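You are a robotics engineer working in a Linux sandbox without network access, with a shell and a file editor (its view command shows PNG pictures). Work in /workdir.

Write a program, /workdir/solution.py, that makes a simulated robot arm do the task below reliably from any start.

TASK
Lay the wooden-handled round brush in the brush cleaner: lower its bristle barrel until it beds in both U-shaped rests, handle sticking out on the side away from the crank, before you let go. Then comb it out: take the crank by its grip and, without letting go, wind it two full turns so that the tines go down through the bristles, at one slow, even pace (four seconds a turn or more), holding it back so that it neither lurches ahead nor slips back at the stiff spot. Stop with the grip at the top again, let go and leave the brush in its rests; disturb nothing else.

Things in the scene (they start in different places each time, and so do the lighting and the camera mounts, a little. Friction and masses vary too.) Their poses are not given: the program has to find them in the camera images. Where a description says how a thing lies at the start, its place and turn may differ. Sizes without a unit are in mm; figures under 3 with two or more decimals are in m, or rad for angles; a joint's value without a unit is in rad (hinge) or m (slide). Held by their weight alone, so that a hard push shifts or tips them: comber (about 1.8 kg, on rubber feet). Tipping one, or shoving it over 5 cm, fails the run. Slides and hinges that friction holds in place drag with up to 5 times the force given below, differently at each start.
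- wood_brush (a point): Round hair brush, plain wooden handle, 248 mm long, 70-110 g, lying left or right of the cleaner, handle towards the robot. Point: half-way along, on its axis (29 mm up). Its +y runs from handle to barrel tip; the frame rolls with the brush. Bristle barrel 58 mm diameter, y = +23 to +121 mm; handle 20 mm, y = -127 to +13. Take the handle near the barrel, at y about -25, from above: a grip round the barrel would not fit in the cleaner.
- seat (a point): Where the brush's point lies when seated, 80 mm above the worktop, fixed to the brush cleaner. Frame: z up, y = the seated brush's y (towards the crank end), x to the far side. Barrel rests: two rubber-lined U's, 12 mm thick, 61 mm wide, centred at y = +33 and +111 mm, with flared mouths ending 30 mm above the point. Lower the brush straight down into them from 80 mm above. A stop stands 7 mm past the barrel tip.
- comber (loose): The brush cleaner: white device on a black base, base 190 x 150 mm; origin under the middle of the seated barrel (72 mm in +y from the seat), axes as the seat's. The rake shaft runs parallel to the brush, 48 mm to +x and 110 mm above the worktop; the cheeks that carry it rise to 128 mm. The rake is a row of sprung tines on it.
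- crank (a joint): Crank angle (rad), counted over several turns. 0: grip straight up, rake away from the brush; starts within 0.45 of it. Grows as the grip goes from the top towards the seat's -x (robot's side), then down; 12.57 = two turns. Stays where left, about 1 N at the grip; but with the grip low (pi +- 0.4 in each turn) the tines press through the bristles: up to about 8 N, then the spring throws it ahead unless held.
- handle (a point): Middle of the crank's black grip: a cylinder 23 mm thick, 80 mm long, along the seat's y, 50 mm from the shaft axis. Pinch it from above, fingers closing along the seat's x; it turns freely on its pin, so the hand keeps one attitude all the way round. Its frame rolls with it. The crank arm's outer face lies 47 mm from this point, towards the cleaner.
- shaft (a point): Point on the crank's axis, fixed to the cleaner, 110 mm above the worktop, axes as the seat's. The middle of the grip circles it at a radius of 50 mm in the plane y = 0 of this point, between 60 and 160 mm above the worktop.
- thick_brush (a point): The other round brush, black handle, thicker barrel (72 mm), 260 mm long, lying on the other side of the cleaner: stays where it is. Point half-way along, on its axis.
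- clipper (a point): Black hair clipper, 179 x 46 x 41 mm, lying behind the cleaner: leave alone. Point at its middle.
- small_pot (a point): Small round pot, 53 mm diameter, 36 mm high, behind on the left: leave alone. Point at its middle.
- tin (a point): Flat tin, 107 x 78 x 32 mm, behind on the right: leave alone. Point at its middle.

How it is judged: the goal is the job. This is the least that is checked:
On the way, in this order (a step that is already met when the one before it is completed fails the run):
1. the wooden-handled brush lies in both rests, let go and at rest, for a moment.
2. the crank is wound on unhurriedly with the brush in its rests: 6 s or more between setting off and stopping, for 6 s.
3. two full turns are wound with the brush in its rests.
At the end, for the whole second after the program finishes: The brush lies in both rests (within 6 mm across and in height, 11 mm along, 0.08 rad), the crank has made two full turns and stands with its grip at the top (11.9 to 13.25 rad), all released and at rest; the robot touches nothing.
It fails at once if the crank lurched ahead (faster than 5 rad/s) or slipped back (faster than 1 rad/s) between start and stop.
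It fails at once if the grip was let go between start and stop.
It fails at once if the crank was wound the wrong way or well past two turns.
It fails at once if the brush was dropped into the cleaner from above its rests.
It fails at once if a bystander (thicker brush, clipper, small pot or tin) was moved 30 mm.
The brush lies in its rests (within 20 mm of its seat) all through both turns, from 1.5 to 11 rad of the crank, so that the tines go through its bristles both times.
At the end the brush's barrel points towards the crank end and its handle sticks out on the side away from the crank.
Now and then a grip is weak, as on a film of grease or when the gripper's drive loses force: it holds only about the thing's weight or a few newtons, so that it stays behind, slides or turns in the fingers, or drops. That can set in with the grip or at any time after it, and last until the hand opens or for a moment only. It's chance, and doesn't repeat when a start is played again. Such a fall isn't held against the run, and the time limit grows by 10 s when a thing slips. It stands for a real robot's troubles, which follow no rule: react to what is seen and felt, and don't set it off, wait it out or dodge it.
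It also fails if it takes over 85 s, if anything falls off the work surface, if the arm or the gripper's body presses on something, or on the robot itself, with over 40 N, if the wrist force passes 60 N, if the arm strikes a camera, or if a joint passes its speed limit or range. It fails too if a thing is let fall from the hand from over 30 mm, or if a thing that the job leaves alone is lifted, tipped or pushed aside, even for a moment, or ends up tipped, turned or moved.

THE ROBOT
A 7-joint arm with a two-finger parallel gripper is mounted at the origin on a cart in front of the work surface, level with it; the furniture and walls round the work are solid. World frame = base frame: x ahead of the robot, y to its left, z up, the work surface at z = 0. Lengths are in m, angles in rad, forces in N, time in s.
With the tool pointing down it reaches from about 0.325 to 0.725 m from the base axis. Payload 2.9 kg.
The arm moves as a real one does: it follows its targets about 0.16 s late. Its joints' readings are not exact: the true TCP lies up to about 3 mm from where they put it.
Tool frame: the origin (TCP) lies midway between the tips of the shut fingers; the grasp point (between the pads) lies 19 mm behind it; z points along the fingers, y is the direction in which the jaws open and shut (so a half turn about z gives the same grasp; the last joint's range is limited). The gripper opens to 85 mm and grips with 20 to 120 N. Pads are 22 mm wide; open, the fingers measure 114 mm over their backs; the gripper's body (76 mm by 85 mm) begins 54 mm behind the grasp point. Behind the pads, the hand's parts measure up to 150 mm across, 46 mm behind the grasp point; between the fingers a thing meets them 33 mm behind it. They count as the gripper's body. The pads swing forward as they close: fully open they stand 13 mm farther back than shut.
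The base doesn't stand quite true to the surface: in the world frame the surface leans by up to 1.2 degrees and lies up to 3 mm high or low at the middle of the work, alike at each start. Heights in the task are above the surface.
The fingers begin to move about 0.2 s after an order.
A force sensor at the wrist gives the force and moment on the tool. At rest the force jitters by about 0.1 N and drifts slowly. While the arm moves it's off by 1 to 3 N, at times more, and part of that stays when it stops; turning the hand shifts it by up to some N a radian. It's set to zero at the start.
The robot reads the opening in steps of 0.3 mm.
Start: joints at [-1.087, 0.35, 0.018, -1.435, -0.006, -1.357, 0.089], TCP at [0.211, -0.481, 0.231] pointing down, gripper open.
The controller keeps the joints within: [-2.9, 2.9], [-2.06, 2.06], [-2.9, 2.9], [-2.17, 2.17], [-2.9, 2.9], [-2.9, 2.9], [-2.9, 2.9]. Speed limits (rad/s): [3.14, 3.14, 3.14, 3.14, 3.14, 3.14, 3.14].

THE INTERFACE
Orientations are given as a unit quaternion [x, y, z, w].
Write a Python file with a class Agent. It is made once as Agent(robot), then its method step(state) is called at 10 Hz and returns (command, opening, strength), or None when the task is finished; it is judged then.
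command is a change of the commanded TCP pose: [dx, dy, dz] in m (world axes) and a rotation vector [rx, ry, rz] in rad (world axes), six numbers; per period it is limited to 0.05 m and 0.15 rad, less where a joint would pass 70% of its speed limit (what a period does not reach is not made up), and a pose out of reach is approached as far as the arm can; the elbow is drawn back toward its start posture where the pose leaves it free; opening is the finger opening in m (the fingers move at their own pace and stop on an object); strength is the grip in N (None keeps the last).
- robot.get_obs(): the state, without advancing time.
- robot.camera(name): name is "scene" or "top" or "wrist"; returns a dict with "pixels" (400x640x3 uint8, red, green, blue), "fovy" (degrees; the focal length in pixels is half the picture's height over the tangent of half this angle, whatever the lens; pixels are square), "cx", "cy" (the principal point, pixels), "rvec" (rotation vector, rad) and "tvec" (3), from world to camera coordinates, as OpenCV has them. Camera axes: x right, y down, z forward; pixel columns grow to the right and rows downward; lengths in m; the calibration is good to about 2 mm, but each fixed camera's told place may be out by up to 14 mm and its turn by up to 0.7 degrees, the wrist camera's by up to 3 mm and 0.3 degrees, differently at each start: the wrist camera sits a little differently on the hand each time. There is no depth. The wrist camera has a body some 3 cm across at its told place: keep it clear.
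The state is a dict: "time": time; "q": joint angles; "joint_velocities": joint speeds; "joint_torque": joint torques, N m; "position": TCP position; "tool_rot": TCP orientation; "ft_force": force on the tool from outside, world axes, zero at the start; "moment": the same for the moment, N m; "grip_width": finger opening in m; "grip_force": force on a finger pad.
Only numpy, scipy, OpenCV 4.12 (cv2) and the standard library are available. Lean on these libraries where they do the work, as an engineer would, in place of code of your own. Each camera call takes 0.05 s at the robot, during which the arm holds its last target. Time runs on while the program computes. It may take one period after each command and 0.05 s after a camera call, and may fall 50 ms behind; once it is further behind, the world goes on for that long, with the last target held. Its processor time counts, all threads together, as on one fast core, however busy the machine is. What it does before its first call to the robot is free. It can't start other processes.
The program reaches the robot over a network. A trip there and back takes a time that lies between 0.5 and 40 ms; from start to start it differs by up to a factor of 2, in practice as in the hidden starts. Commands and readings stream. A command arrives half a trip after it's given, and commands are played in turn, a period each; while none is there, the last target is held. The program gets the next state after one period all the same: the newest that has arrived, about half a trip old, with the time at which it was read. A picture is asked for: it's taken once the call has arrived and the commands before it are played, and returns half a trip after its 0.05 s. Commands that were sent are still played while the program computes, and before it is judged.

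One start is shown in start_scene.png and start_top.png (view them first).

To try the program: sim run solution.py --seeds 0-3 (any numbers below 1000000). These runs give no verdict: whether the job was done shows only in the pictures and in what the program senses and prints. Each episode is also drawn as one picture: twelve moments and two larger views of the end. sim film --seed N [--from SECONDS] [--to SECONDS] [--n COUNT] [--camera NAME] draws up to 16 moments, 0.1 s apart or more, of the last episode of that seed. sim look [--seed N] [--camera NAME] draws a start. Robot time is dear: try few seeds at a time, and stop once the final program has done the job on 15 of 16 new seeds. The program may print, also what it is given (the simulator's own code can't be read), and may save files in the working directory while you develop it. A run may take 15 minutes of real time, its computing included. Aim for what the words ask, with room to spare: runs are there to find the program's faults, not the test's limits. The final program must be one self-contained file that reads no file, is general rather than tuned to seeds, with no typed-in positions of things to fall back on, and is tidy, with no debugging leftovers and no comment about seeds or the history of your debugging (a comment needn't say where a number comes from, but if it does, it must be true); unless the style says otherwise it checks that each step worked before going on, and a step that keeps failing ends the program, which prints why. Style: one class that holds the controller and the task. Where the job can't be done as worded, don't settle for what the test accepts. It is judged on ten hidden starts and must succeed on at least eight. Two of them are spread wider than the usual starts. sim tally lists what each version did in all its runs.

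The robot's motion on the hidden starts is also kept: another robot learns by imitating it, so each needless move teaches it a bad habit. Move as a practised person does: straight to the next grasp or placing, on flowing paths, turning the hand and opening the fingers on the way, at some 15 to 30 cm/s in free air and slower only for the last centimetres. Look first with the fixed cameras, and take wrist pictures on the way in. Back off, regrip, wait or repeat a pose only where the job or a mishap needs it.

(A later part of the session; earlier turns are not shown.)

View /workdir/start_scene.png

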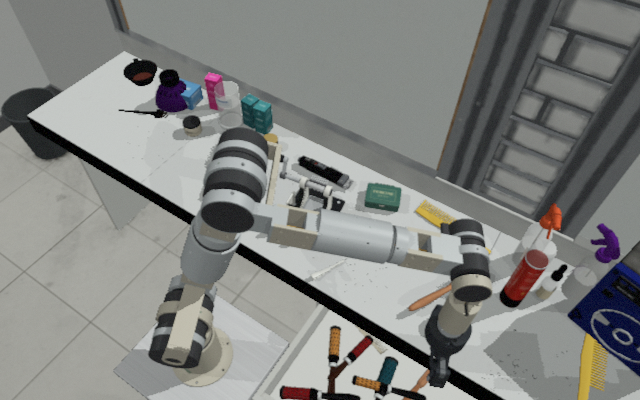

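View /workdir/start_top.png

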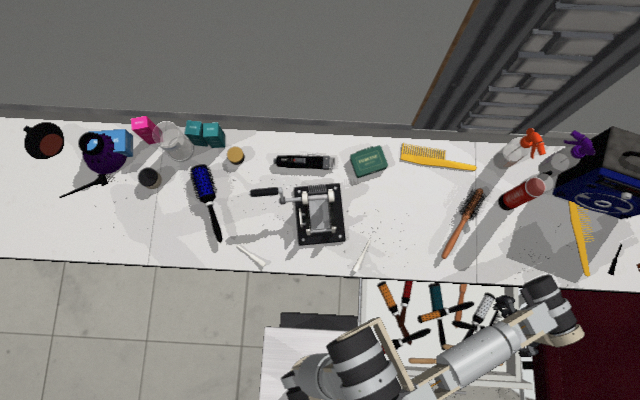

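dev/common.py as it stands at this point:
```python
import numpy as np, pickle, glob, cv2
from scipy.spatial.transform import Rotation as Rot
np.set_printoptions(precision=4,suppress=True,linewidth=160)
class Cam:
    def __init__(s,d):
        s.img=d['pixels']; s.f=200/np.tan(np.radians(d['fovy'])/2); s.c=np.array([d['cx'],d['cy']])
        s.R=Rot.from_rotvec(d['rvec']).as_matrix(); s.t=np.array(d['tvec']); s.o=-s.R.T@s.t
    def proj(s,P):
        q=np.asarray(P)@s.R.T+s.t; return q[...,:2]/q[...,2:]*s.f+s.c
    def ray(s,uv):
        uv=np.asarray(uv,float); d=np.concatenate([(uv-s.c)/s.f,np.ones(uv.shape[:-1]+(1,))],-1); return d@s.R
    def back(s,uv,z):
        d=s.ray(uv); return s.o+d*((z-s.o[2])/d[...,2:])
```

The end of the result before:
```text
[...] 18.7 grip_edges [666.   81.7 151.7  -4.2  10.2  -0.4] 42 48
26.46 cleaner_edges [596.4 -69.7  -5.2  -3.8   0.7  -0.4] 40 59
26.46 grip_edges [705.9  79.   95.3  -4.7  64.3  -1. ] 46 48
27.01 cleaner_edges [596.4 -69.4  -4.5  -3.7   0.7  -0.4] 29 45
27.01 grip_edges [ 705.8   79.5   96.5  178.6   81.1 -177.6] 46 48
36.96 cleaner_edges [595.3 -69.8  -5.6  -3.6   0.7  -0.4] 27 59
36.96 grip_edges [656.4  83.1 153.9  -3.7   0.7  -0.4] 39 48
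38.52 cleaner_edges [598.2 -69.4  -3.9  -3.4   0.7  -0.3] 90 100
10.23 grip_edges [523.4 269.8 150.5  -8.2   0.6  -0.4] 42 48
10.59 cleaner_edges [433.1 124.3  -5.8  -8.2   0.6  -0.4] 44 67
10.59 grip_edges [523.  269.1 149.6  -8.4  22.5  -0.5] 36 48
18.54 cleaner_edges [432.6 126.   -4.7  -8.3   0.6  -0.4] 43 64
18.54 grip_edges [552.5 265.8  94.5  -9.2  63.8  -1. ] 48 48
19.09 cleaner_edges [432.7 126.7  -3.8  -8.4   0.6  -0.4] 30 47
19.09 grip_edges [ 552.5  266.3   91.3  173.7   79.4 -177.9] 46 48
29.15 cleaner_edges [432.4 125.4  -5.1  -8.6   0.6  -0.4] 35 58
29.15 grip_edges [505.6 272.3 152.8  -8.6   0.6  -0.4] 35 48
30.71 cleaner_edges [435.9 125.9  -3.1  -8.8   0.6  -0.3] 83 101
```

```bash
cd /workdir/dev; python3 - <<'E'
from common import *
fs=sorted(glob.glob('data/run_*')); log,shots,notes=pickle.load(open(fs[-1],'rb'))
fmt=lambda v:np.r_[v[:3,3]*1000,Rot.from_matrix(v[:3,:3]).as_euler('ZYX',degrees=True)].round(1)
for t,tag,a,i,px in notes:
    if t<16 and tag in('brush_edges','held_edges'):
        st=shots[i][3]; print('%.1f'%t,i,tag,fmt(a[0]),a[1:],'w%.1f f%.0f'%(st['grip_width']*1000,st['grip_force']))
E
python3 show.py -1 p 4 16
```

View /tmp/z.png

```text
0.0 0 brush_edges [ 430.  -331.9   31.7  -58.    -0.2   -1. ] (np.int64(156), np.int64(172)) w85.5 f0
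1.7 2 brush_edges [ 436.8 -314.6   31.5  -58.1   -0.2   -1. ] (np.int64(94), np.int64(108)) w84.9 f0
2.2 3 brush_edges [ 438.3 -313.6   31.4  -58.2   -0.2   -1. ] (np.int64(124), np.int64(127)) w58.5 f0
2.6 4 brush_edges [ 437.1 -314.7   31.3  -58.2   -0.2   -1. ] (np.int64(129), np.int64(133)) w48.1 f0
3.9 5 brush_edges [ 434.3 -313.3   31.3  -60.    -0.3   -1. ] (np.int64(63), np.int64(73)) w16.9 f97
4.0 6 held_edges [ 434.2 -313.3   31.4  -58.5   -0.3   -1.5] (np.int64(62), np.int64(65)) w18.1 f49
4.2 7 held_edges [ 433.8 -312.8   34.1  -58.7    0.    -3. ] (np.int64(58), np.int64(66)) w18.7 f32
4.3 8 held_edges [ 434.  -313.7   45.3  -58.5   -0.1   -7.7] (np.int64(60), np.int64(67)) w18.7 f31
4.5 9 held_edges [ 434.1 -314.6   63.1  -58.5   -0.2  -14.5] (np.int64(58), np.int64(69)) w18.7 f30
4.6 10 held_edges [ 432.5 -316.4   81.5  -59.    -0.5  -18.1] (np.int64(63), np.int64(73)) w16.6 f98
6.4 11 brush_edges [ 439.4 -308.6   31.1  -57.3   -0.2   -1. ] (np.int64(101), np.int64(107)) w48.1 f0
6.5 12 brush_edges [ 440.1 -307.9   30.9  -57.2   -0.2   -1. ] (np.int64(120), np.int64(127)) w48.1 f0
7.0 13 brush_edges [ 440.1 -307.7   30.8  -57.2   -0.2   -0.9] (np.int64(124), np.int64(133)) w48.1 f0
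8.2 14 brush_edges [ 438.5 -307.6   30.6  -58.3   -0.2   -0.9] (np.int64(63), np.int64(73)) w16.9 f98
8.5 15 held_edges [ 435.4 -305.4   32.1  -57.5    0.3   -3. ] (np.int64(52), np.int64(61)) w19.3 f20
8.7 16 held_edges [ 436.1 -306.    44.5  -56.8    0.3   -7.8] (np.int64(58), np.int64(63)) w19.3 f19
8.8 17 held_edges [ 437.3 -307.2   62.   -57.     0.   -15.2] (np.int64(56), np.int64(65)) w19.3 f18
9.0 18 held_edges [ 436.2 -309.1   80.2  -57.5   -0.3  -19. ] (np.int64(56), np.int64(69)) w16.6 f98
10.8 19 brush_edges [ 435.2 -301.3   31.   -59.2   -0.3   -1. ] (np.int64(99), np.int64(105)) w48.1 f0
11.0 20 brush_edges [ 436.  -298.1   30.9  -59.2   -0.3   -1. ] (np.int64(119), np.int64(124)) w48.1 f0
11.4 21 brush_edges [ 435.  -296.4   30.7  -59.2   -0.3   -0.9] (np.int64(126), np.int64(131)) w48.1 f0
12.7 22 brush_edges [ 433.5 -296.7   30.8  -60.    -0.3   -0.9] (np.int64(59), np.int64(72)) w16.9 f98
13.2 23 held_edges [ 431.4 -294.8   88.   -59.4    0.3   -1.5] (np.int64(57), np.int64(61)) w16.9 f98
13.8 24 held_edges [ 470.  -260.1  177.8  -47.2    0.2   -1.8] (np.int64(61), np.int64(62)) w16.9 f98
14.5 25 held_edges [ 587.  -146.5  186.4   -7.4    0.4   -1. ] (np.int64(61), np.int64(62)) w16.9 f98
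14.9 26 held_edges [ 600.2 -141.5  165.3   -4.2    0.3   -1. ] (np.int64(61), np.int64(62)) w16.9 f98
15.2 27 held_edges [ 595.1 -151.   131.3   -4.6    0.8   -1.9] (np.int64(50), np.int64(61)) w16.9 f98
```

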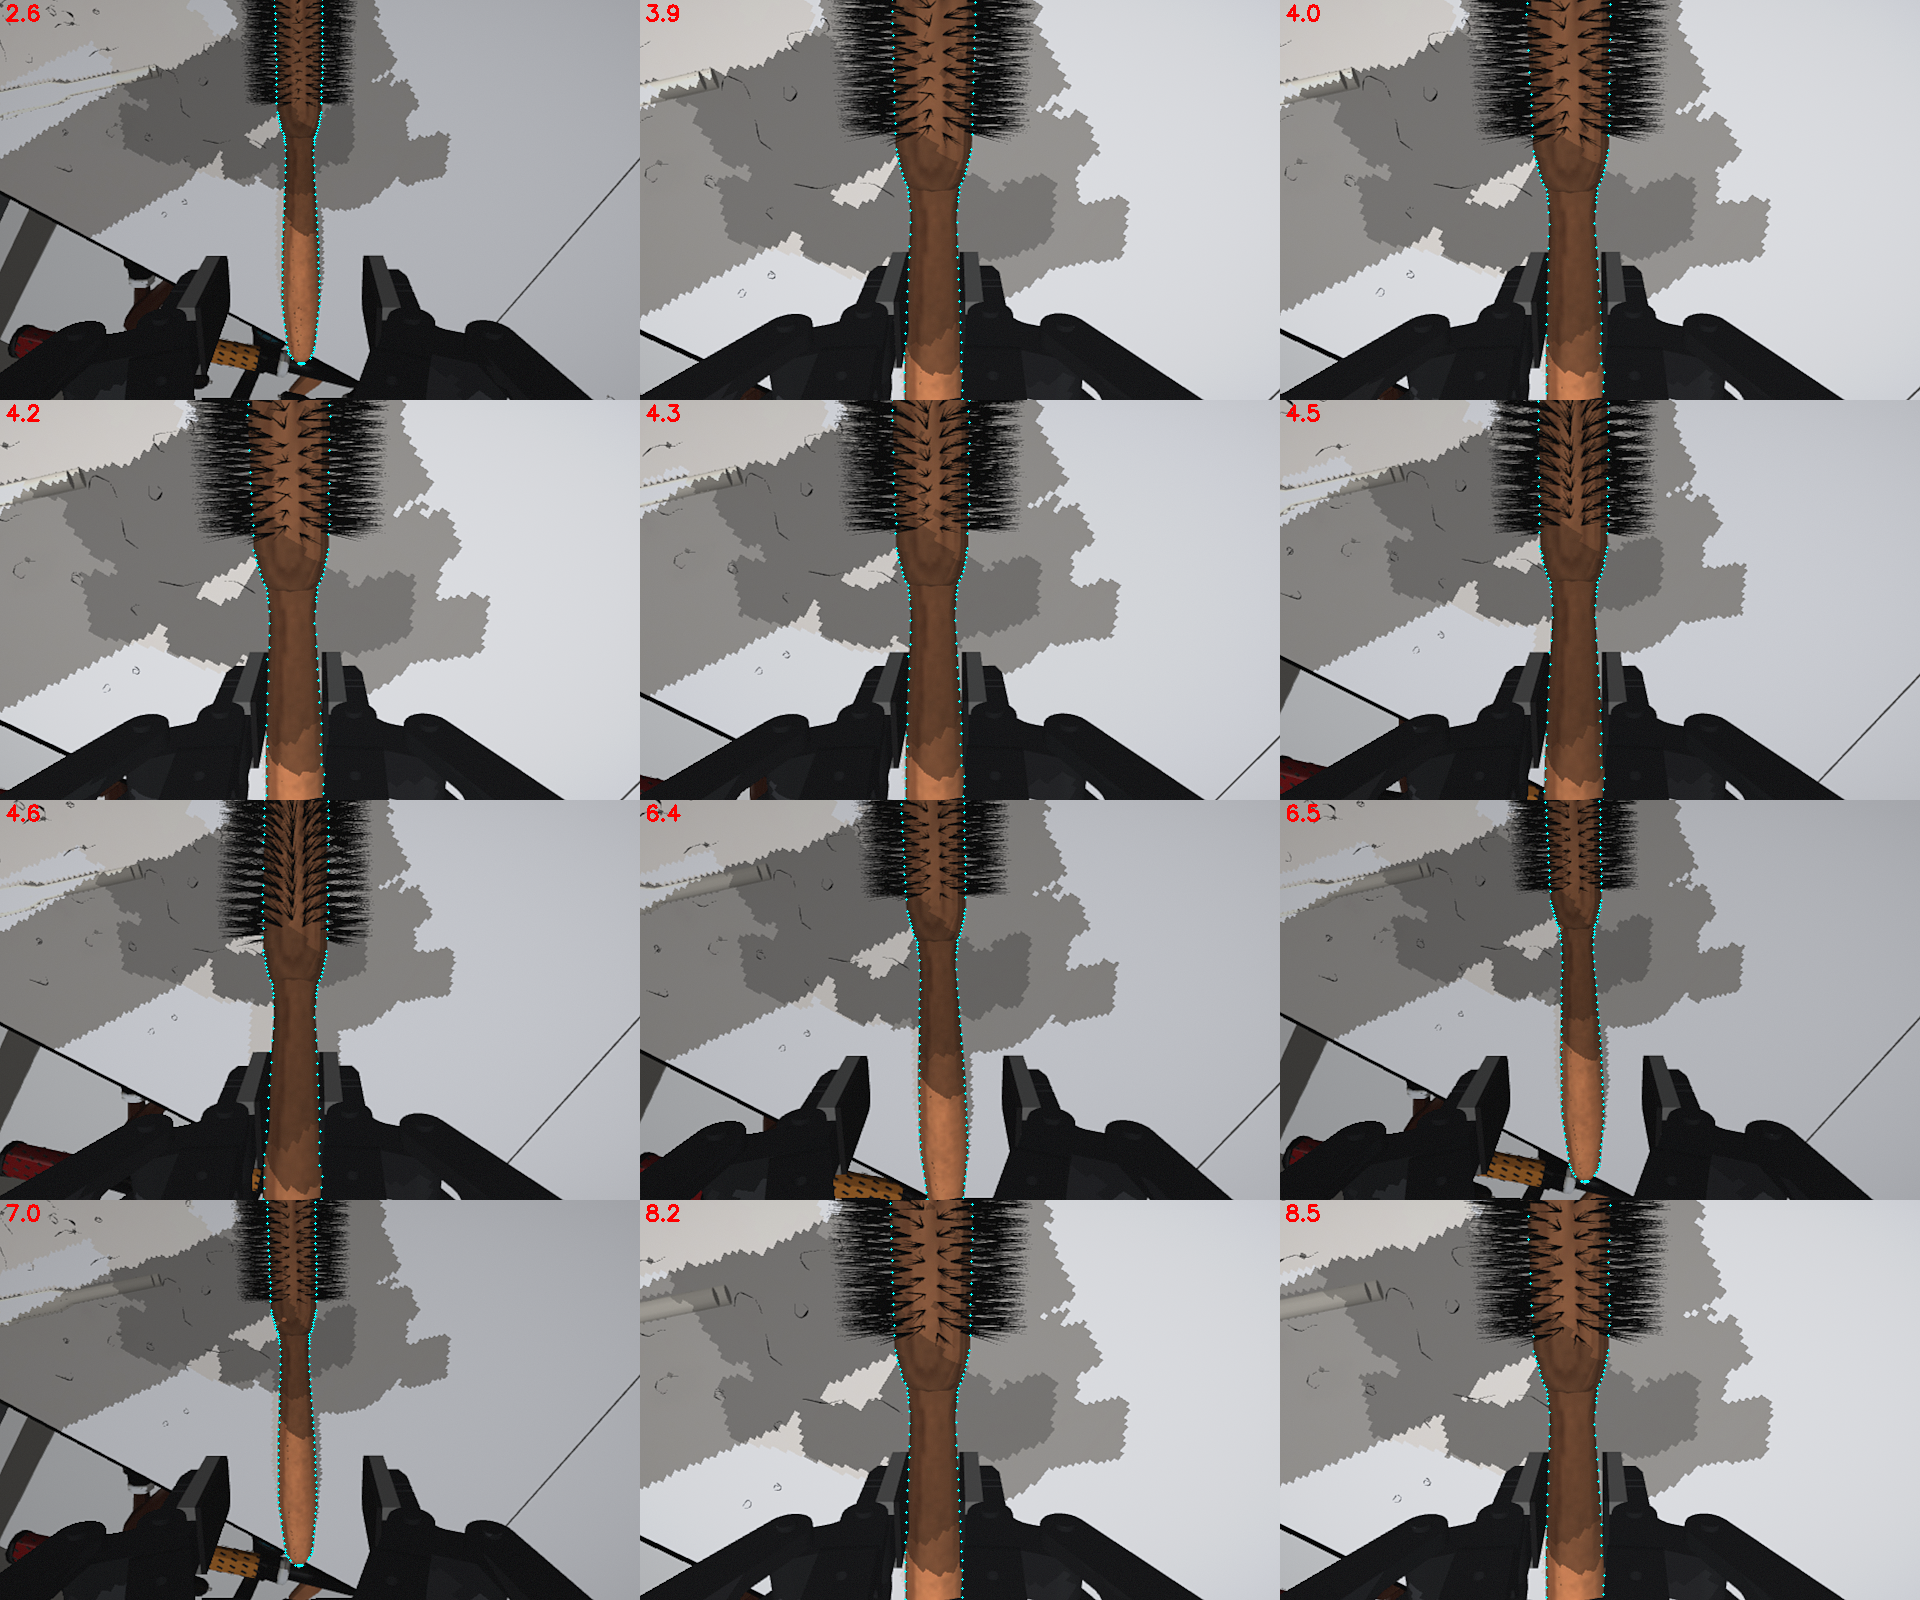

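```bash
cd /workdir; sed -n 1,470p solution.py
```

```bash
cd /workdir; sed -n '470,530p;765,$p' solution.py; awk 'length>104{print FNR": "$0}' solution.py
```

```text
"""Lay the wooden brush in the brush cleaner, then wind the cleaner's crank two turns.

The top camera gives rough poses; edge models fitted to wrist pictures refine them on the way in.
Frames are 4x4 matrices. A hand pose is [x, y, z, yaw, pitch, roll]; zero angles point it down.
The steps are generators that yield one order a period. A step that may be tried again fails with
RuntimeWarning; RuntimeError ends the program.
"""
from collections import deque
from itertools import chain, product
from types import SimpleNamespace

import cv2
import numpy as np
from scipy.optimize import least_squares
from scipy.spatial.transform import Rotation

TRIES = 5

# Motion
PERIOD, ARM_LAG = 0.1, 0.16                             # s
SMOOTHING = 4                                           # periods over which the path is averaged
FAST, BRISK, NEAR, CREEP = 0.27, 0.21, 0.11, 0.016      # m/s
TURN_RATE = 1.1                                         # rad/s of the hand
TOUCH, BUMP, JAMMED = 3.5, 10.0, 35.0                   # N at the wrist

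# The worktop and the wall behind it in the robot's frame, measured with the wrist camera
TOP_NORMAL = np.array([0.013, 0.013, 1.0])
TOP_HEIGHT = 0.004                                      # above the base's origin
WALL_X = 0.774

# Hand
DOWN = np.diag([1.0, -1.0, -1.0])
HAND_ON_AXIS = np.array([[0, 1, 0], [1, 0, 0], [0, 0, -1.0]])   # camera towards the thing's +y
UP = np.array([0, 0, 1.0, 0, 0, 0])
WIDE, READY = 0.085, 0.048                              # openings
FIRM, LOOSE = 100, 20                                   # N of grip
PINCH_DEPTH = 0.014                                     # from the TCP back to the held thing's axis
KNUCKLE_ROOM, KNUCKLE_RISE = 0.079, 0.085               # beside that axis, and above it

# Brush, in its own frame. The wood's radius along y is measured in wrist pictures.
BARREL_RADIUS, BARREL_END = 0.029, 0.121
GRASP_Y = -0.025
HANDLE_THICKNESS = 0.019
WOOD_Y, WOOD_R = np.transpose([
    (-127.5, 0), (-126, 3.5), (-124, 5.3), (-120, 7.4), (-116, 8.2), (-96, 10.0), (-84, 10.9),
    (-51, 10.0), (-21, 8.4), (-6, 7.5), (3, 7.3), (12, 8.0), (14, 9.1), (19, 10.3), (24, 11.3),
    (124, 11.3), (131, 0)]) / 1000

# Cleaner, in the comber's frame
SEAT = np.array([0.0, -0.072, 0.080])
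SHAFT = np.array([0.048, 0.155, 0.110])
BASE_CENTRE = np.array([0.0155, 0.0])
BASE_HALF = np.array([0.095, 0.075])
CRANK_RADIUS, GRIP_RADIUS = 0.050, 0.0112
SHORT_OF_STOP = 0.002                                   # extra room between barrel tip and stop

# Winding
TWO_TURNS = 4 * np.pi
WIND_RATE = 2 * np.pi / 5.5                             # rad/s
BEAR_DOWN, LEAN_ON = 15.0, 4.0                          # N on the grip at the bottom and at the top
STIFFNESS = 3500.0                                      # N/m of arm, pads and cleaner together
YIELD = 0.00006                                         # m per N and period

# Spreads: how far a guessed frame may be out, along and about its own x, y and z
ROUGH = np.array([0.006, 0.006, 0.003, 0.003, 0.003, 0.03])         # cleaner, from the top camera
DRIFT = np.array([0.0015, 0.0015, 0.0015, 0.001, 0.001, 0.005])     # between two wrist pictures
LEVEL = np.array([0.01, 0.01, 0.0005, 0.003, 1e-5, 0.1])            # brush on worktop or in rests
PROPPED = np.array([0.01, 0.01, 0.015, 0.2, 1e-5, 0.1])             # brush fallen on something
HELD = np.array([0.003, 0.01, 0.005, 0.1, 1e-5, 0.03])              # brush in the fingers


def frame(position=(0, 0, 0), rotation=np.eye(3)):
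    out = np.eye(4)
    out[:3, :3], out[:3, 3] = rotation, position
    return out


def apply(pose, points):
    return np.asarray(points) @ pose[:3, :3].T + pose[:3, 3]


def nudged(pose, change):
    """The frame shifted by change[:3] and turned by change[3:], both in its own axes."""
    return pose @ frame(change[:3], cv2.Rodrigues(np.array(change[3:], float))[0])


def grid(step, *spans):
    """Shifts along x, y and z, up to these spans either way."""
    return np.mgrid[[slice(-span, span + step / 2, step) for span in spans]].reshape(3, -1).T


def unit(vectors):
    return vectors / np.linalg.norm(vectors, axis=-1, keepdims=True)


class Agent:
    def __init__(self, robot):
        self.robot = robot
        self.state = robot.get_obs()
        self.task = self.run()

        self.home = self.hand_pose(self.tool())
        self.lead = self.home               # runs ahead along straight lines
        self.recent = deque([self.lead] * SMOOTHING, SMOOTHING)     # their mean rounds the corners
        self.history = deque(maxlen=8)      # (time, path pose due then)
        self.trim = np.zeros(6)             # makes up for the arm's steady error
        self.trims = 0
        self.sent = self.home
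        self.opening, self.strength = WIDE, FIRM
        self.free_force = np.zeros(3)       # the sensor's reading just before the crank is taken

        self.mount_error = np.zeros(3)      # of the wrist camera, in its own axes
        self.camera_on_hand = None
        self.cleaner, self.cleaner_spread = None, ROUGH
        self.seat_from_top = None           # where the top camera, with its errors, puts the seat
        self.crank = 0.0
        self.brush, self.brush_spread = None, LEVEL
        self.brush_lost = False
        self.spot = None                    # a free place on the worktop: where the brush lay
        self.lean = 0.0                     # slant of the way to and from the lying brush
        self.in_hand = None                 # the brush's frame in the tool's, while it is held
        self.as_gripped = None              # the same when the fingers had just shut
        self.unevenness = None              # of its outline then, against the model's
        self.well_held = False

    def step(self, state):
        self.state = state
        try:
            return next(self.task, None)
        except RuntimeError as reason:
            print(f"Giving up at {state['time']:.1f} s: {reason}")
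            return None

    # ------------------------------------------------------------------ the task

    def run(self):
        self.survey()
        yield from self.retry(self.lay_brush, "the brush could not be laid in its rests")
        yield from self.retry(self.comb, "the crank could not be wound")
        yield from self.leave()

    def retry(self, job, reason):
        for _ in range(TRIES):
            try:
                yield from job()
                return
            except RuntimeWarning as mishap:
                print(f"{self.state['time']:.1f} s: {mishap}")
                self.lead = np.mean(self.recent, axis=0)
                self.brush_lost = self.in_hand is None
        raise RuntimeError(reason)

    def lay_brush(self):
        """Get the brush into its rests from wherever it is now."""
        if self.in_hand is not None and not self.well_held:
            yield from self.set_down()
        if self.brush_lost:
            yield from self.find_again()
            if self.in_rests():
                return
        if self.in_hand is None:
            yield from self.pick_brush()
        yield from self.carry_brush()
        yield from self.seat_brush()
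        yield from self.confirm_seated()

    def comb(self):
        """Wind the crank from wherever it stands now to the end of its two turns."""
        yield from self.take_crank()
        yield from self.wind()

    def survey(self):
        top = self.picture("top")
        self.cleaner = self.find_cleaner(top)
        self.seat_from_top = self.cleaner @ frame(SEAT)
        self.brush = self.find_brush(top)
        if self.brush is None:
            raise RuntimeError("the wooden brush is not to be seen")
        self.calibrate_mount(self.picture("wrist"))

    def lean_from_crank(self):
        """The least slant about the brush's axis along which hand and brush pass clear of the crank."""
        crank = apply(np.linalg.inv(self.brush) @ self.cleaner,
                      SHAFT + list(product((-0.03, 0, 0.03), np.linspace(-0.05, 0.045, 6), (0.035,))))
        x, y, z = crank.T
        room = np.select([abs(y - GRASP_Y) < 0.055, abs(y) < 0.14], [0.08, 0.042], -np.inf)
        side = -np.sign(x.mean())
        for lean in np.linspace(0, 0.6, 13):
            if np.all(z * np.sin(lean) - side * x * np.cos(lean) > room):
                break
        return side * lean

    def way_up(self):
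        """The way off the lying brush, scaled to a rise of 1."""
        return np.r_[np.tan(self.lean) * self.brush[:3, 0], 0, 0, 0] + UP

    def leant_brush(self):
        """The brush's frame, rolled about its axis as the hand is to be."""
        return nudged(self.brush, [0, 0, 0, 0, 0.7 * self.lean, 0])

    def over_brush(self, height=0.0):
        grasp = self.leant_brush() @ frame([0, GRASP_Y, -PINCH_DEPTH], HAND_ON_AXIS)
        return self.hand_pose(grasp) + height * self.way_up()

    def pick_brush(self):
        rough = self.brush[:3, 3].copy()
        self.lean = self.lean_from_crank()
        nearby = np.linalg.norm((self.over_brush() - self.lead)[:2]) < 0.1
        yield from self.move(lambda: self.over_brush(0.12 if nearby else 0.19), FAST)
        self.opening = READY
        seen = False
        for height, speed in ((0.11, BRISK), (0.03, BRISK), (0.0, NEAR)):
            seen |= self.see_brush(self.wrist_picture())
            if not seen and height < 0.1:
                raise RuntimeWarning("the brush is not where it was seen")
            yield from self.guarded(self.move(lambda: self.over_brush(height), speed))
        yield from self.guarded(self.settle(self.over_brush, 0.006))
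        if self.spot is None:
            self.spot = self.brush @ frame([0.11 * np.tan(self.lean), 0, 0])
            self.cleaner[:2, 3] += (self.brush[:3, 3] - rough)[:2]      # the top camera's error
        self.well_held = (yield from self.pinch(HANDLE_THICKNESS)) and self.learn_hold(self.wrist_picture())
        if not self.well_held:
            yield from self.release()
            raise RuntimeWarning("the fingers did not get hold of the brush")

    def over_seat(self, height=0.0):
        brush = self.cleaner @ frame(SEAT + [0, -SHORT_OF_STOP, height])
        return self.hand_pose(brush @ np.linalg.inv(self.in_hand))

    def carrying(self, motion, look=None):
        """Run a motion, feeling that the brush is still there, and calling look now and then."""
        for count, order in enumerate(motion, 1):
            yield order
            if self.state["grip_width"] < HANDLE_THICKNESS / 2:
                self.in_hand = None
                raise RuntimeWarning("the brush slipped out of the fingers")
            if look and (count % 5 == 0 or self.state["grip_force"] < self.strength / 2):
                look(self.wrist_picture())

    def hold(self):
        """How the brush sits in the fingers: its droop, their y on it, its axis's depth in them."""
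        axis, origin = self.in_hand[:3, 1], self.in_hand[:3, 3]
        y = (np.array([0, 0, -PINCH_DEPTH]) - origin) @ axis
        return np.arctan2(axis[2], axis[0]), y, -(origin + y * axis)[2]

    def check_hold(self, view):
        seen = self.see_held(view)
        droop, y, depth = self.hold()
        self.well_held = seen and abs(droop) < 0.2 and -0.045 < y < -0.012 and depth > 0.005
        if not self.well_held:
            raise RuntimeWarning("the brush shifted in the fingers")
        return self.see_cleaner(view)

    def carry_brush(self):
        from_crank_side = apply(np.linalg.inv(self.cleaner), self.lead[:3])[1] > SEAT[1] + 0.03
        height = 0.155 if from_crank_side else 0.115
        rise = max(self.over_seat(height - 0.015)[2] - self.lead[2], 0)
        lifted = self.lead + rise * self.way_up()
        yield from self.carrying(self.move(lambda: lifted, FAST), self.check_hold)
        yield from self.carrying(self.move(lambda: self.over_seat(height), FAST), self.check_hold)

    def seat_brush(self):
        seen = False
        for height, speed in ((0.085, NEAR), (0.055, NEAR), (0.025, NEAR)):
            yield from self.carrying(self.move(lambda: self.over_seat(height), speed))
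            seen |= self.check_hold(self.wrist_picture())
            if not seen and height < 0.08:
                raise RuntimeWarning("the rests are not to be seen")
        self.strength = LOOSE           # lets the barrel bed in both rests
        yield from self.lower(chain(self.move(lambda: self.over_seat(0.005), NEAR / 2),
                                    self.move(lambda: self.over_seat(-0.012), CREEP)), TOUCH)
        if self.state["position"][2] - self.over_seat()[2] > 0.006:
            self.strength, self.well_held = FIRM, False
            raise RuntimeWarning("the brush stopped short of its rests")
        yield from self.release()

    def lower(self, motion, force):
        """Run a motion with the brush until it bears on something with that force."""
        free = self.state["ft_force"][2]
        for order in self.carrying(motion):
            yield order
            if self.state["ft_force"][2] - free > force:
                break
        self.halt()

    def confirm_seated(self):
        """Rise and set off for the crank, looking at the brush on the way."""
        lifted = self.lead.copy()
        lifted[2] = self.over_grip(0, 0.055)[2]
        yield from self.move(lambda: lifted, FAST)
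        yield from self.move(lambda: (lifted + self.over_grip(0, 0.085)) / 2, FAST)
        view = self.wrist_picture()
        self.brush, self.brush_spread = self.cleaner @ frame(SEAT), LEVEL
        self.see_cleaner(view)
        if not (self.see_brush(view) and self.in_rests()):
            raise RuntimeWarning("the brush does not lie in its rests")

    def in_rests(self):
        offset = np.linalg.inv(self.cleaner @ frame(SEAT)) @ self.brush
        return np.all(abs(offset[:3, 3]) < [0.005, 0.010, 0.007]) and offset[1, 1] > np.cos(0.07)

    def set_down(self):
        """Lay a brush that has shifted in the fingers back where it came from, and let go."""
        def pose(droop=None, height=0.0):
            """Upright hand, with the barrel's end on the worktop and the brush at that droop."""
            now, y, depth = self.hold()
            end = np.array([0, BARREL_END, -BARREL_RADIUS])
            tipped = Rotation.from_rotvec([-max(now, 0) if droop is None else -droop, 0, 0])
            pads = end + tipped.apply([0, y, 0] - end)
            return self.hand_pose(self.spot @ frame(pads + [0, 0, height - depth], HAND_ON_AXIS))

        if np.linalg.norm((pose() - self.lead)[:2]) > 0.08:
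            lifted = self.lead.copy()
            lifted[2] = max(lifted[2], pose(height=0.19)[2])
            yield from self.carrying(self.move(lambda: lifted, FAST), self.see_held)
            yield from self.carrying(self.move(lambda: pose(height=0.19), FAST), self.see_held)
        yield from self.carrying(self.move(lambda: pose(height=0.02), BRISK), self.see_held)
        self.see_held(self.wrist_picture())
        self.strength = LOOSE           # lets the brush swing level as the hand comes down
        arc = [self.move(lambda droop=droop: pose(droop), NEAR)
               for droop in np.linspace(max(self.hold()[0], 0), 0, 4)]
        yield from self.lower(chain(*arc, self.settle(lambda: pose(0), 0.003)), BUMP)
        yield from self.release()
        self.brush, self.brush_spread = self.spot, LEVEL

    def find_again(self):
        """Find a brush that fell or lies askew, on the worktop or on the cleaner."""
        self.opening = READY
        low = self.lead[2] < 0.1
        raised = self.lead + (self.way_up() if low else UP) * max(0.24 - self.lead[2], 0)
        raised[4:] = 0
        yield from self.move(lambda: raised, BRISK)
        yield from self.settle(lambda: raised, 0.003)
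        found = self.find_brush(self.picture("top"))
        if found is None:
            found = self.find_brush(self.wrist_picture())
        if found is None:
            aside = self.home + UP * (raised[2] - self.home[2])     # out of the top camera's way
            yield from self.move(lambda: aside, FAST)
            yield from self.settle(lambda: aside, 0.03)
            found = self.find_brush(self.picture("top"))
        if found is None:
            raise RuntimeWarning("the brush is not to be seen")
        vantage = self.hand_pose(found @ frame([0, 0.02, 0.22], HAND_ON_AXIS))
        self.opening = WIDE
        yield from self.move(lambda: vantage, FAST)
        yield from self.settle(lambda: vantage, 0.01)
        self.brush = found
        if not self.see_fallen(self.wrist_picture()):
            raise RuntimeWarning("the brush's pose is not clear")
        self.brush_lost = False

    def over_grip(self, angle, height=0.0, radius=CRANK_RADIUS):
        """The hand at the crank's grip: upright, but leaning off the wall where that is near."""
        farthest = apply(self.cleaner, SHAFT + [CRANK_RADIUS, 0, 0])[0]
        lean = np.clip((farthest + KNUCKLE_ROOM - WALL_X) / KNUCKLE_RISE, 0, 0.5) * max(-np.sin(angle), 0)
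        centre = SHAFT + radius * np.array([-np.sin(angle), 0, np.cos(angle)])
        grip = nudged(self.cleaner, [*centre, 0, -lean, 0])
        return self.hand_pose(grip @ frame([0, 0.002, height - PINCH_DEPTH], HAND_ON_AXIS))

    def take_crank(self):
        def above(height):
            return lambda: self.over_grip(self.crank, height)

        yield from self.move(above(0.085), FAST)
        seen = False
        for height in (0.065, 0.04):
            yield from self.move(above(height), NEAR)
            view = self.wrist_picture()
            self.see_cleaner(view)
            seen |= self.see_crank(view)
        if not seen:
            raise RuntimeWarning("the crank's grip is not to be seen")
        yield from self.move(above(0), NEAR)
        yield from self.settle(above(0), 0.004)
        self.free_force = self.state["ft_force"]
        if not (yield from self.pinch(2 * GRIP_RADIUS, gently=True)):
            yield from self.release()
            raise RuntimeWarning("the fingers did not get hold of the crank's grip")

    def wind(self):
        """Go round twice at an even pace, yielding along the radius and the shaft.

        The hand leans on the grip where that does not turn the crank: lightly at the top, and
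        firmly at the bottom, so that the cleaner's feet hold while the tines are in the bristles.
        """
        def outward_push(angle):
            return BEAR_DOWN * max(-np.cos(angle + 0.1), 0) ** 3 - LEAN_ON * max(np.cos(angle), 0) ** 2

        axes = self.cleaner[:3, :3]
        steps = max(round((TWO_TURNS - self.crank) / (WIND_RATE * PERIOD)), 1)
        angles = np.linspace(self.crank, TWO_TURNS, steps + 1)
        shift, stretch = np.zeros(3), 0.0       # of the circle's centre and of its radius
        for index in range(1, steps + SMOOTHING + 1):
            force = self.state["ft_force"] - self.free_force
            if np.linalg.norm(force) > JAMMED:
                raise RuntimeError("the crank is jammed")
            ahead, self.crank = angles[np.clip([index, index - SMOOTHING], 0, steps)]
            outward = axes @ [-np.sin(self.crank), 0, np.cos(self.crank)]
            excess = np.clip(force @ outward + outward_push(self.crank), -6, 6)
            gain = YIELD * min(index * PERIOD, 1)       # the joints stick as they set off
            stretch = np.clip(stretch + gain * excess, -0.003, 0.003)
            shift += gain * (0.5 * excess * outward + (force @ axes[:, 1]) * axes[:, 1])
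            give = np.r_[shift + stretch * outward, 0, 0, 0]
            radius = CRANK_RADIUS + max(outward_push(ahead), 0) / STIFFNESS
            self.lead = self.over_grip(ahead, radius=radius)
            yield self.command(give)
            slipped = self.state["grip_width"] < GRIP_RADIUS
            if slipped:
                break
        self.lead = np.mean(self.recent, axis=0) + give
        self.recent.extend([self.lead] * SMOOTHING)
        if slipped:
            self.crank -= 0.4                   # it stayed behind before the fingers could shut
            yield from self.release()
            raise RuntimeWarning("the crank's grip slipped out of the fingers")

    def leave(self):
        """Let go, rise clear of the crank and check the result."""
        yield from self.release()
        clear = self.over_grip(0, 0.075)
        yield from self.move(lambda: clear, BRISK)
        yield from self.settle(lambda: clear, 0.015)
        view = self.wrist_picture()
        self.see_cleaner(view)
        if not (self.see_crank(view) and abs(self.crank - TWO_TURNS) < 0.5):
            raise RuntimeError("the crank's grip is not seen at the top")
        top = self.picture("top")
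        fit = self.fit(top, top.warmth, self.brush_edges, self.seat_from_top, LEVEL, (4, 2))
        if fit.agree < fit.shown / 2:
            raise RuntimeError("the brush is not seen in its rests")
        print(f"Done: the brush lies in its rests and the crank stands at {self.crank:.2f} rad")

    # ------------------------------------------------------------------ the controller

    def tool(self):
        return frame(self.state["position"], Rotation.from_quat(self.state["tool_rot"]).as_matrix())

    @staticmethod
    def hand_pose(tool):
        """Pose vector of a tool frame, its yaw within half a turn of the arm's heading."""
        angles = Rotation.from_matrix(tool[:3, :3] @ DOWN).as_euler("ZYX")
        heading = np.arctan2(tool[1, 3], tool[0, 3])
        angles[0] = heading + (angles[0] - heading + np.pi) % (2 * np.pi) - np.pi
        return np.r_[tool[:3, 3], angles]

    def command(self, give=None):
        """Advance the path by one period and give the order that follows it.

        give is an offset to the path for when the hand is in contact.
        """
        now, before = self.state["time"], np.mean(self.recent, axis=0)
        if self.history:
            self.history.append((max(now - PERIOD, self.history[-1][0]), self.history[-1][1]))
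        self.history.append((now, before))
        self.recent.append(self.lead)
        if give is None:
            times, poses = zip(*self.history)
            due = np.array([np.interp(now - ARM_LAG, times, part) for part in np.transpose(poses)])
            self.trims += 1
            error = np.clip(due - self.hand_pose(self.tool()), -0.008, 0.008)
            self.trim += max(1 / (self.trims + 4), 0.03) * error
        target = np.mean(self.recent, axis=0) + self.trim + (0 if give is None else give)
        turn = Rotation.from_euler("ZYX", target[3:]) * Rotation.from_euler("ZYX", self.sent[3:]).inv()
        change, self.sent = np.r_[target[:3] - self.sent[:3], turn.as_rotvec()], target
        return change, self.opening, self.strength

    def move(self, goal, speed):
        """Lead the path to goal(), which may shift on the way. The next move flows on from it."""
        while True:
```

```text
        while True:
            gap = goal() - self.lead
            periods = max(np.linalg.norm(gap[:3]) / speed, np.linalg.norm(gap[3:]) / TURN_RATE) / PERIOD
            periods = max(round(periods), 1)
            self.lead = self.lead + gap / periods
            yield self.command()
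            if periods == 1:
                return

    def settle(self, goal, within):
        """Wait, though not for long, until the hand is that near to goal()."""
        for _ in range(SMOOTHING + 6):
            self.lead = goal()
            if np.linalg.norm(self.lead[:3] - self.state["position"]) < within:
                return
            yield self.command()

    def halt(self):
        """Stop at the height where the hand is now."""
        self.lead = np.mean(self.recent, axis=0)
        self.lead[2] = self.state["position"][2]
        self.recent.extend([self.lead] * SMOOTHING)

    def guarded(self, motion):
        """Run a motion in what should be free air."""
        free = self.state["ft_force"]
        for order in motion:
            yield order
            if np.linalg.norm(self.state["ft_force"] - free) > BUMP:
                self.halt()
                raise RuntimeWarning("the hand ran into something")

    def pinch(self, thickness, gently=False):
        """Close the fingers; whether they hold something of that thickness firmly."""
        self.strength = FIRM
        for _ in range(2):
            for gap in (0.009, 0.006, 0.003, 0.0) if gently else ():
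                self.opening = thickness + gap
                yield self.command(0)
            self.opening, widths = 0.0, []
            while len(widths) < 5 or widths[-3] - widths[-1] > 0.001:
                yield self.command(0)
                widths.append(self.state["grip_width"])
                if self.state["grip_force"] > FIRM / 2:
                    return abs(widths[-1] - thickness) < 0.005
            yield from self.release()
        return False

    def release(self):
        self.opening, self.in_hand = READY, None
        for _ in range(15):
            yield self.command(0)
            if self.state["grip_width"] > 0.028:
                return
        raise RuntimeError("the fingers do not open")

    # ------------------------------------------------------------------ pictures

    def picture(self, name):
        shot = self.robot.camera(name)
        to_camera = frame(shot["tvec"], Rotation.from_rotvec(shot["rvec"]).as_matrix())
                pixels = self.project(view, apply(nudged(guess, values * spread), points))
                return (pixels * across).sum(axis=1) - wanted

            for _ in range(2):
                trust = 1 / np.hypot(1, misses(change) / (0.3 * reach * noise)) / noise
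                solution = least_squares(lambda values: np.r_[trust * misses(values), values], change,
                                         method="lm", ftol=1e-3, xtol=1e-3)
                change = solution.x
        return SimpleNamespace(
            pose=nudged(guess, change * spread), shown=edge.shown.sum(),
            agree=(abs(misses(change)) < np.sqrt(noise)).sum(),
            spread=spread * np.sqrt(np.diag(np.linalg.inv(solution.jac.T @ solution.jac))))

    def hide(self, view, pose, corners):
        """Leave out of the picture what a convex body with these corners may cover."""
        hull = cv2.convexHull(self.project(view, apply(pose, corners)).astype(np.int32))
        cv2.fillConvexPoly(view.clear, hull, 0)

    def calibrate_mount(self, view):
        """Find from the open fingertips how far the wrist camera sits from its told place."""
        told = self.tool()
        guess = self.search(view, view.grey, self.finger_edges, told, grid(0.0007, 0.005, 0.005, 0.0042))
        fit = self.fit(view, view.grey, self.finger_edges, guess, [0.002] * 3 + [1e-5] * 3, (4, 2, 2))
        if fit.agree > fit.shown / 2:
            self.mount_error = view.to_camera[:3, :3] @ (fit.pose - told)[:3, 3]
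        self.camera_on_hand = frame(self.mount_error) @ view.to_camera @ told

    def wrist_picture(self):
        view = self.picture("wrist")
        view.tool = np.linalg.inv(view.to_camera) @ self.camera_on_hand
        return view

    def fit_brush(self, view, model, guesses, shifts, spread, noise=2.0):
        """The best fit of the brush from any of these guesses; None if even that is poor."""
        fits = []
        for guess in guesses:
            if shifts is not None:
                guess = self.search(view, view.warmth, model, guess, shifts)
            fit = self.fit(view, view.warmth, model, guess, spread, (10, 4, 2), noise)
            if fit.agree > max(25, 0.55 * fit.shown):
                fits.append(fit)
        return max(fits, key=lambda fit: fit.agree, default=None)

    def see_brush(self, view):
        """Refine the pose of the brush where it lies."""
        self.hide_fingers(view)
        fit = self.fit_brush(view, self.brush_edges, [self.brush], grid(0.002, 0.05, 0.04, 0), self.brush_spread)
        if fit is not None:
            along = fit.pose[:3, 1]
            across = unit(np.cross(along, TOP_NORMAL))
            self.brush = frame(fit.pose[:3, 3], np.c_[across, along, np.cross(across, along)])
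        return fit is not None

    def see_fallen(self, view):
        """Tell whether the brush lies on the worktop, in its rests or propped up on something."""
        self.see_cleaner(view)
        self.hide_fingers(view)
        flat, shifts = self.brush, grid(0.002, 0.05, 0.04, 0)
        self.brush_spread = LEVEL
        fit = self.fit_brush(view, self.brush_edges, [flat, self.cleaner @ frame(SEAT)], shifts, LEVEL)
        if fit is None or fit.agree < 0.9 * fit.shown:
            guesses = [nudged(flat, [0, 0, rise, tilt, 0, 0])
                       for rise in (0.02, 0.04, 0.06, 0.08) for tilt in (0, -0.25, 0.25)]
            propped = self.fit_brush(view, self.brush_edges, guesses, shifts, PROPPED)
            if propped is not None and (fit is None or propped.agree > 1.05 * fit.agree):
                fit, self.brush_spread = propped, PROPPED
        if fit is None:
            return False
        self.brush = fit.pose
        return self.see_brush(view)

    def hide_fingers(self, view):
        """Use all of the picture but the fingers."""
        view.clear[:] = 1
        half = self.state["grip_width"] / 2 - 0.002
        finger = ((half, -0.005), (half + 0.012, -0.005), (half, -0.07), (0.08, -0.07))
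        for side in (-1, 1):
            self.hide(view, view.tool, [(x, side * y, z) for x in (-0.012, 0.012) for y, z in finger])

    def hide_pads(self, view):
        self.hide(view, view.tool, list(product((-0.011, 0.011), (-0.015, 0.015), (-PINCH_DEPTH, -0.025))))

    def learn_hold(self, view):
        """Note where the brush sits in the fingers that have just shut, and its outline there.

        The wood is not quite round, which would otherwise pass for a droop.
        """
        self.hide_pads(view)
        fit = self.fit_brush(view, self.brush_edges, [self.leant_brush()],
                             grid(0.001, 0.012, 0.008, 0), 0.7 * self.brush_spread)
        if fit is None:
            return False
        pose = fit.pose
        edge = self.edge_offsets(view, view.warmth, self.brush_edges, pose, 7)
        depth = apply(view.to_camera @ pose, edge.points)[:, 2]
        hidden = edge.shown & ~(edge.good & (abs(edge.offset) < 2))     # by bristles or a finger
        self.unevenness = np.where(hidden, np.nan, edge.shown * edge.offset * depth / view.focal)
        self.in_hand = self.as_gripped = np.linalg.inv(view.tool) @ pose
        return True

    def see_held(self, view):
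        """Refine the pose of the brush in the hand; if it has gone from there, try it drooping."""
        self.hide_pads(view)
        fit = self.fit_brush(view, self.held_edges, [view.tool @ self.in_hand], None, HELD, noise=1.5)
        if fit is None:
            pads = view.tool @ frame([0, 0, -PINCH_DEPTH], HAND_ON_AXIS)
            guesses = [nudged(pads, [0, 0, 0, -droop, 0, 0]) @ frame([0, 0.05, 0])
                       for droop in (0.2, 0.5, 0.8, 1.1)]
            fit = self.fit_brush(view, self.held_edges, guesses, grid(0.002, 0, 0.04, 0), HELD)
        if fit is None:
            return False
        self.in_hand = np.linalg.inv(view.tool) @ fit.pose
        moved = np.linalg.inv(self.as_gripped) @ self.in_hand
        if np.linalg.norm(moved[:3, 3]) < 0.002 and moved[1, 1] > np.cos(0.07):     # the fit's scatter
            self.in_hand = self.as_gripped
        return True

    def see_cleaner(self, view):
        self.hide_fingers(view)
        if self.in_hand is not None:
            self.hide_pads(view)
        brush = self.brush if self.in_hand is None else view.tool @ self.in_hand
        for radius, ends in ((0.012, (-0.127, 0.03)), (0.026, (0.027, 0.12))):
            self.hide(view, brush, list(product((-radius, radius), ends, (-0.008, 0.008))))
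        span = np.clip(2.5 * self.cleaner_spread[:2], 0.004, 0.016)
        guess = self.search(view, view.grey, self.cleaner_edges, self.cleaner, grid(0.001, *span, 0))
        fit = self.fit(view, view.grey, self.cleaner_edges, guess, self.cleaner_spread, (5, 3, 2))
        if fit.agree <= max(25, 0.55 * fit.shown):
            if fit.shown > 40:
                self.cleaner_spread = ROUGH
            return False
        self.cleaner, self.cleaner_spread = fit.pose, np.hypot(fit.spread, DRIFT)
        return True

    def see_crank(self, view):
        """Refine the crank's angle from the outline of its grip."""
        view.clear[:] = 1
        angles = np.linspace(-0.6, 0.6, 61)
        shifts = CRANK_RADIUS * np.c_[-np.sin(angles), 0 * angles, np.cos(angles) - 1]
        grip = nudged(self.cleaner, [*SHAFT, 0, -self.crank, 0]) @ frame([0, 0, CRANK_RADIUS])
        guess = self.search(view, view.grey, self.grip_edges, grip, shifts)
        fit = self.fit(view, view.grey, self.grip_edges, guess,
                       [0.005, 1e-5, 0.001, 1e-5, 1e-5, 0.005], (5, 2))
        if fit.agree <= 18:
            return False
        x, _, z = apply(np.linalg.inv(grip), fit.pose[:3, 3])
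        self.crank += np.arctan2(-x, CRANK_RADIUS + z)
        return True
221:         self.well_held = (yield from self.pinch(HANDLE_THICKNESS)) and self.learn_hold(self.wrist_picture())
356:         lean = np.clip((farthest + KNUCKLE_ROOM - WALL_X) / KNUCKLE_RISE, 0, 0.5) * max(-np.sin(angle), 0)
644:         normals = [facing * unit(to_eye) + np.sqrt(1 - facing ** 2) * np.cross(unit(to_eye), [0, side, 0])
786:         guess = self.search(view, view.grey, self.finger_edges, told, grid(0.0007, 0.005, 0.005, 0.0042))
811:         fit = self.fit_brush(view, self.brush_edges, [self.brush], grid(0.002, 0.05, 0.04, 0), self.brush_spread)
845:         self.hide(view, view.tool, list(product((-0.011, 0.011), (-0.015, 0.015), (-PINCH_DEPTH, -0.025))))
```

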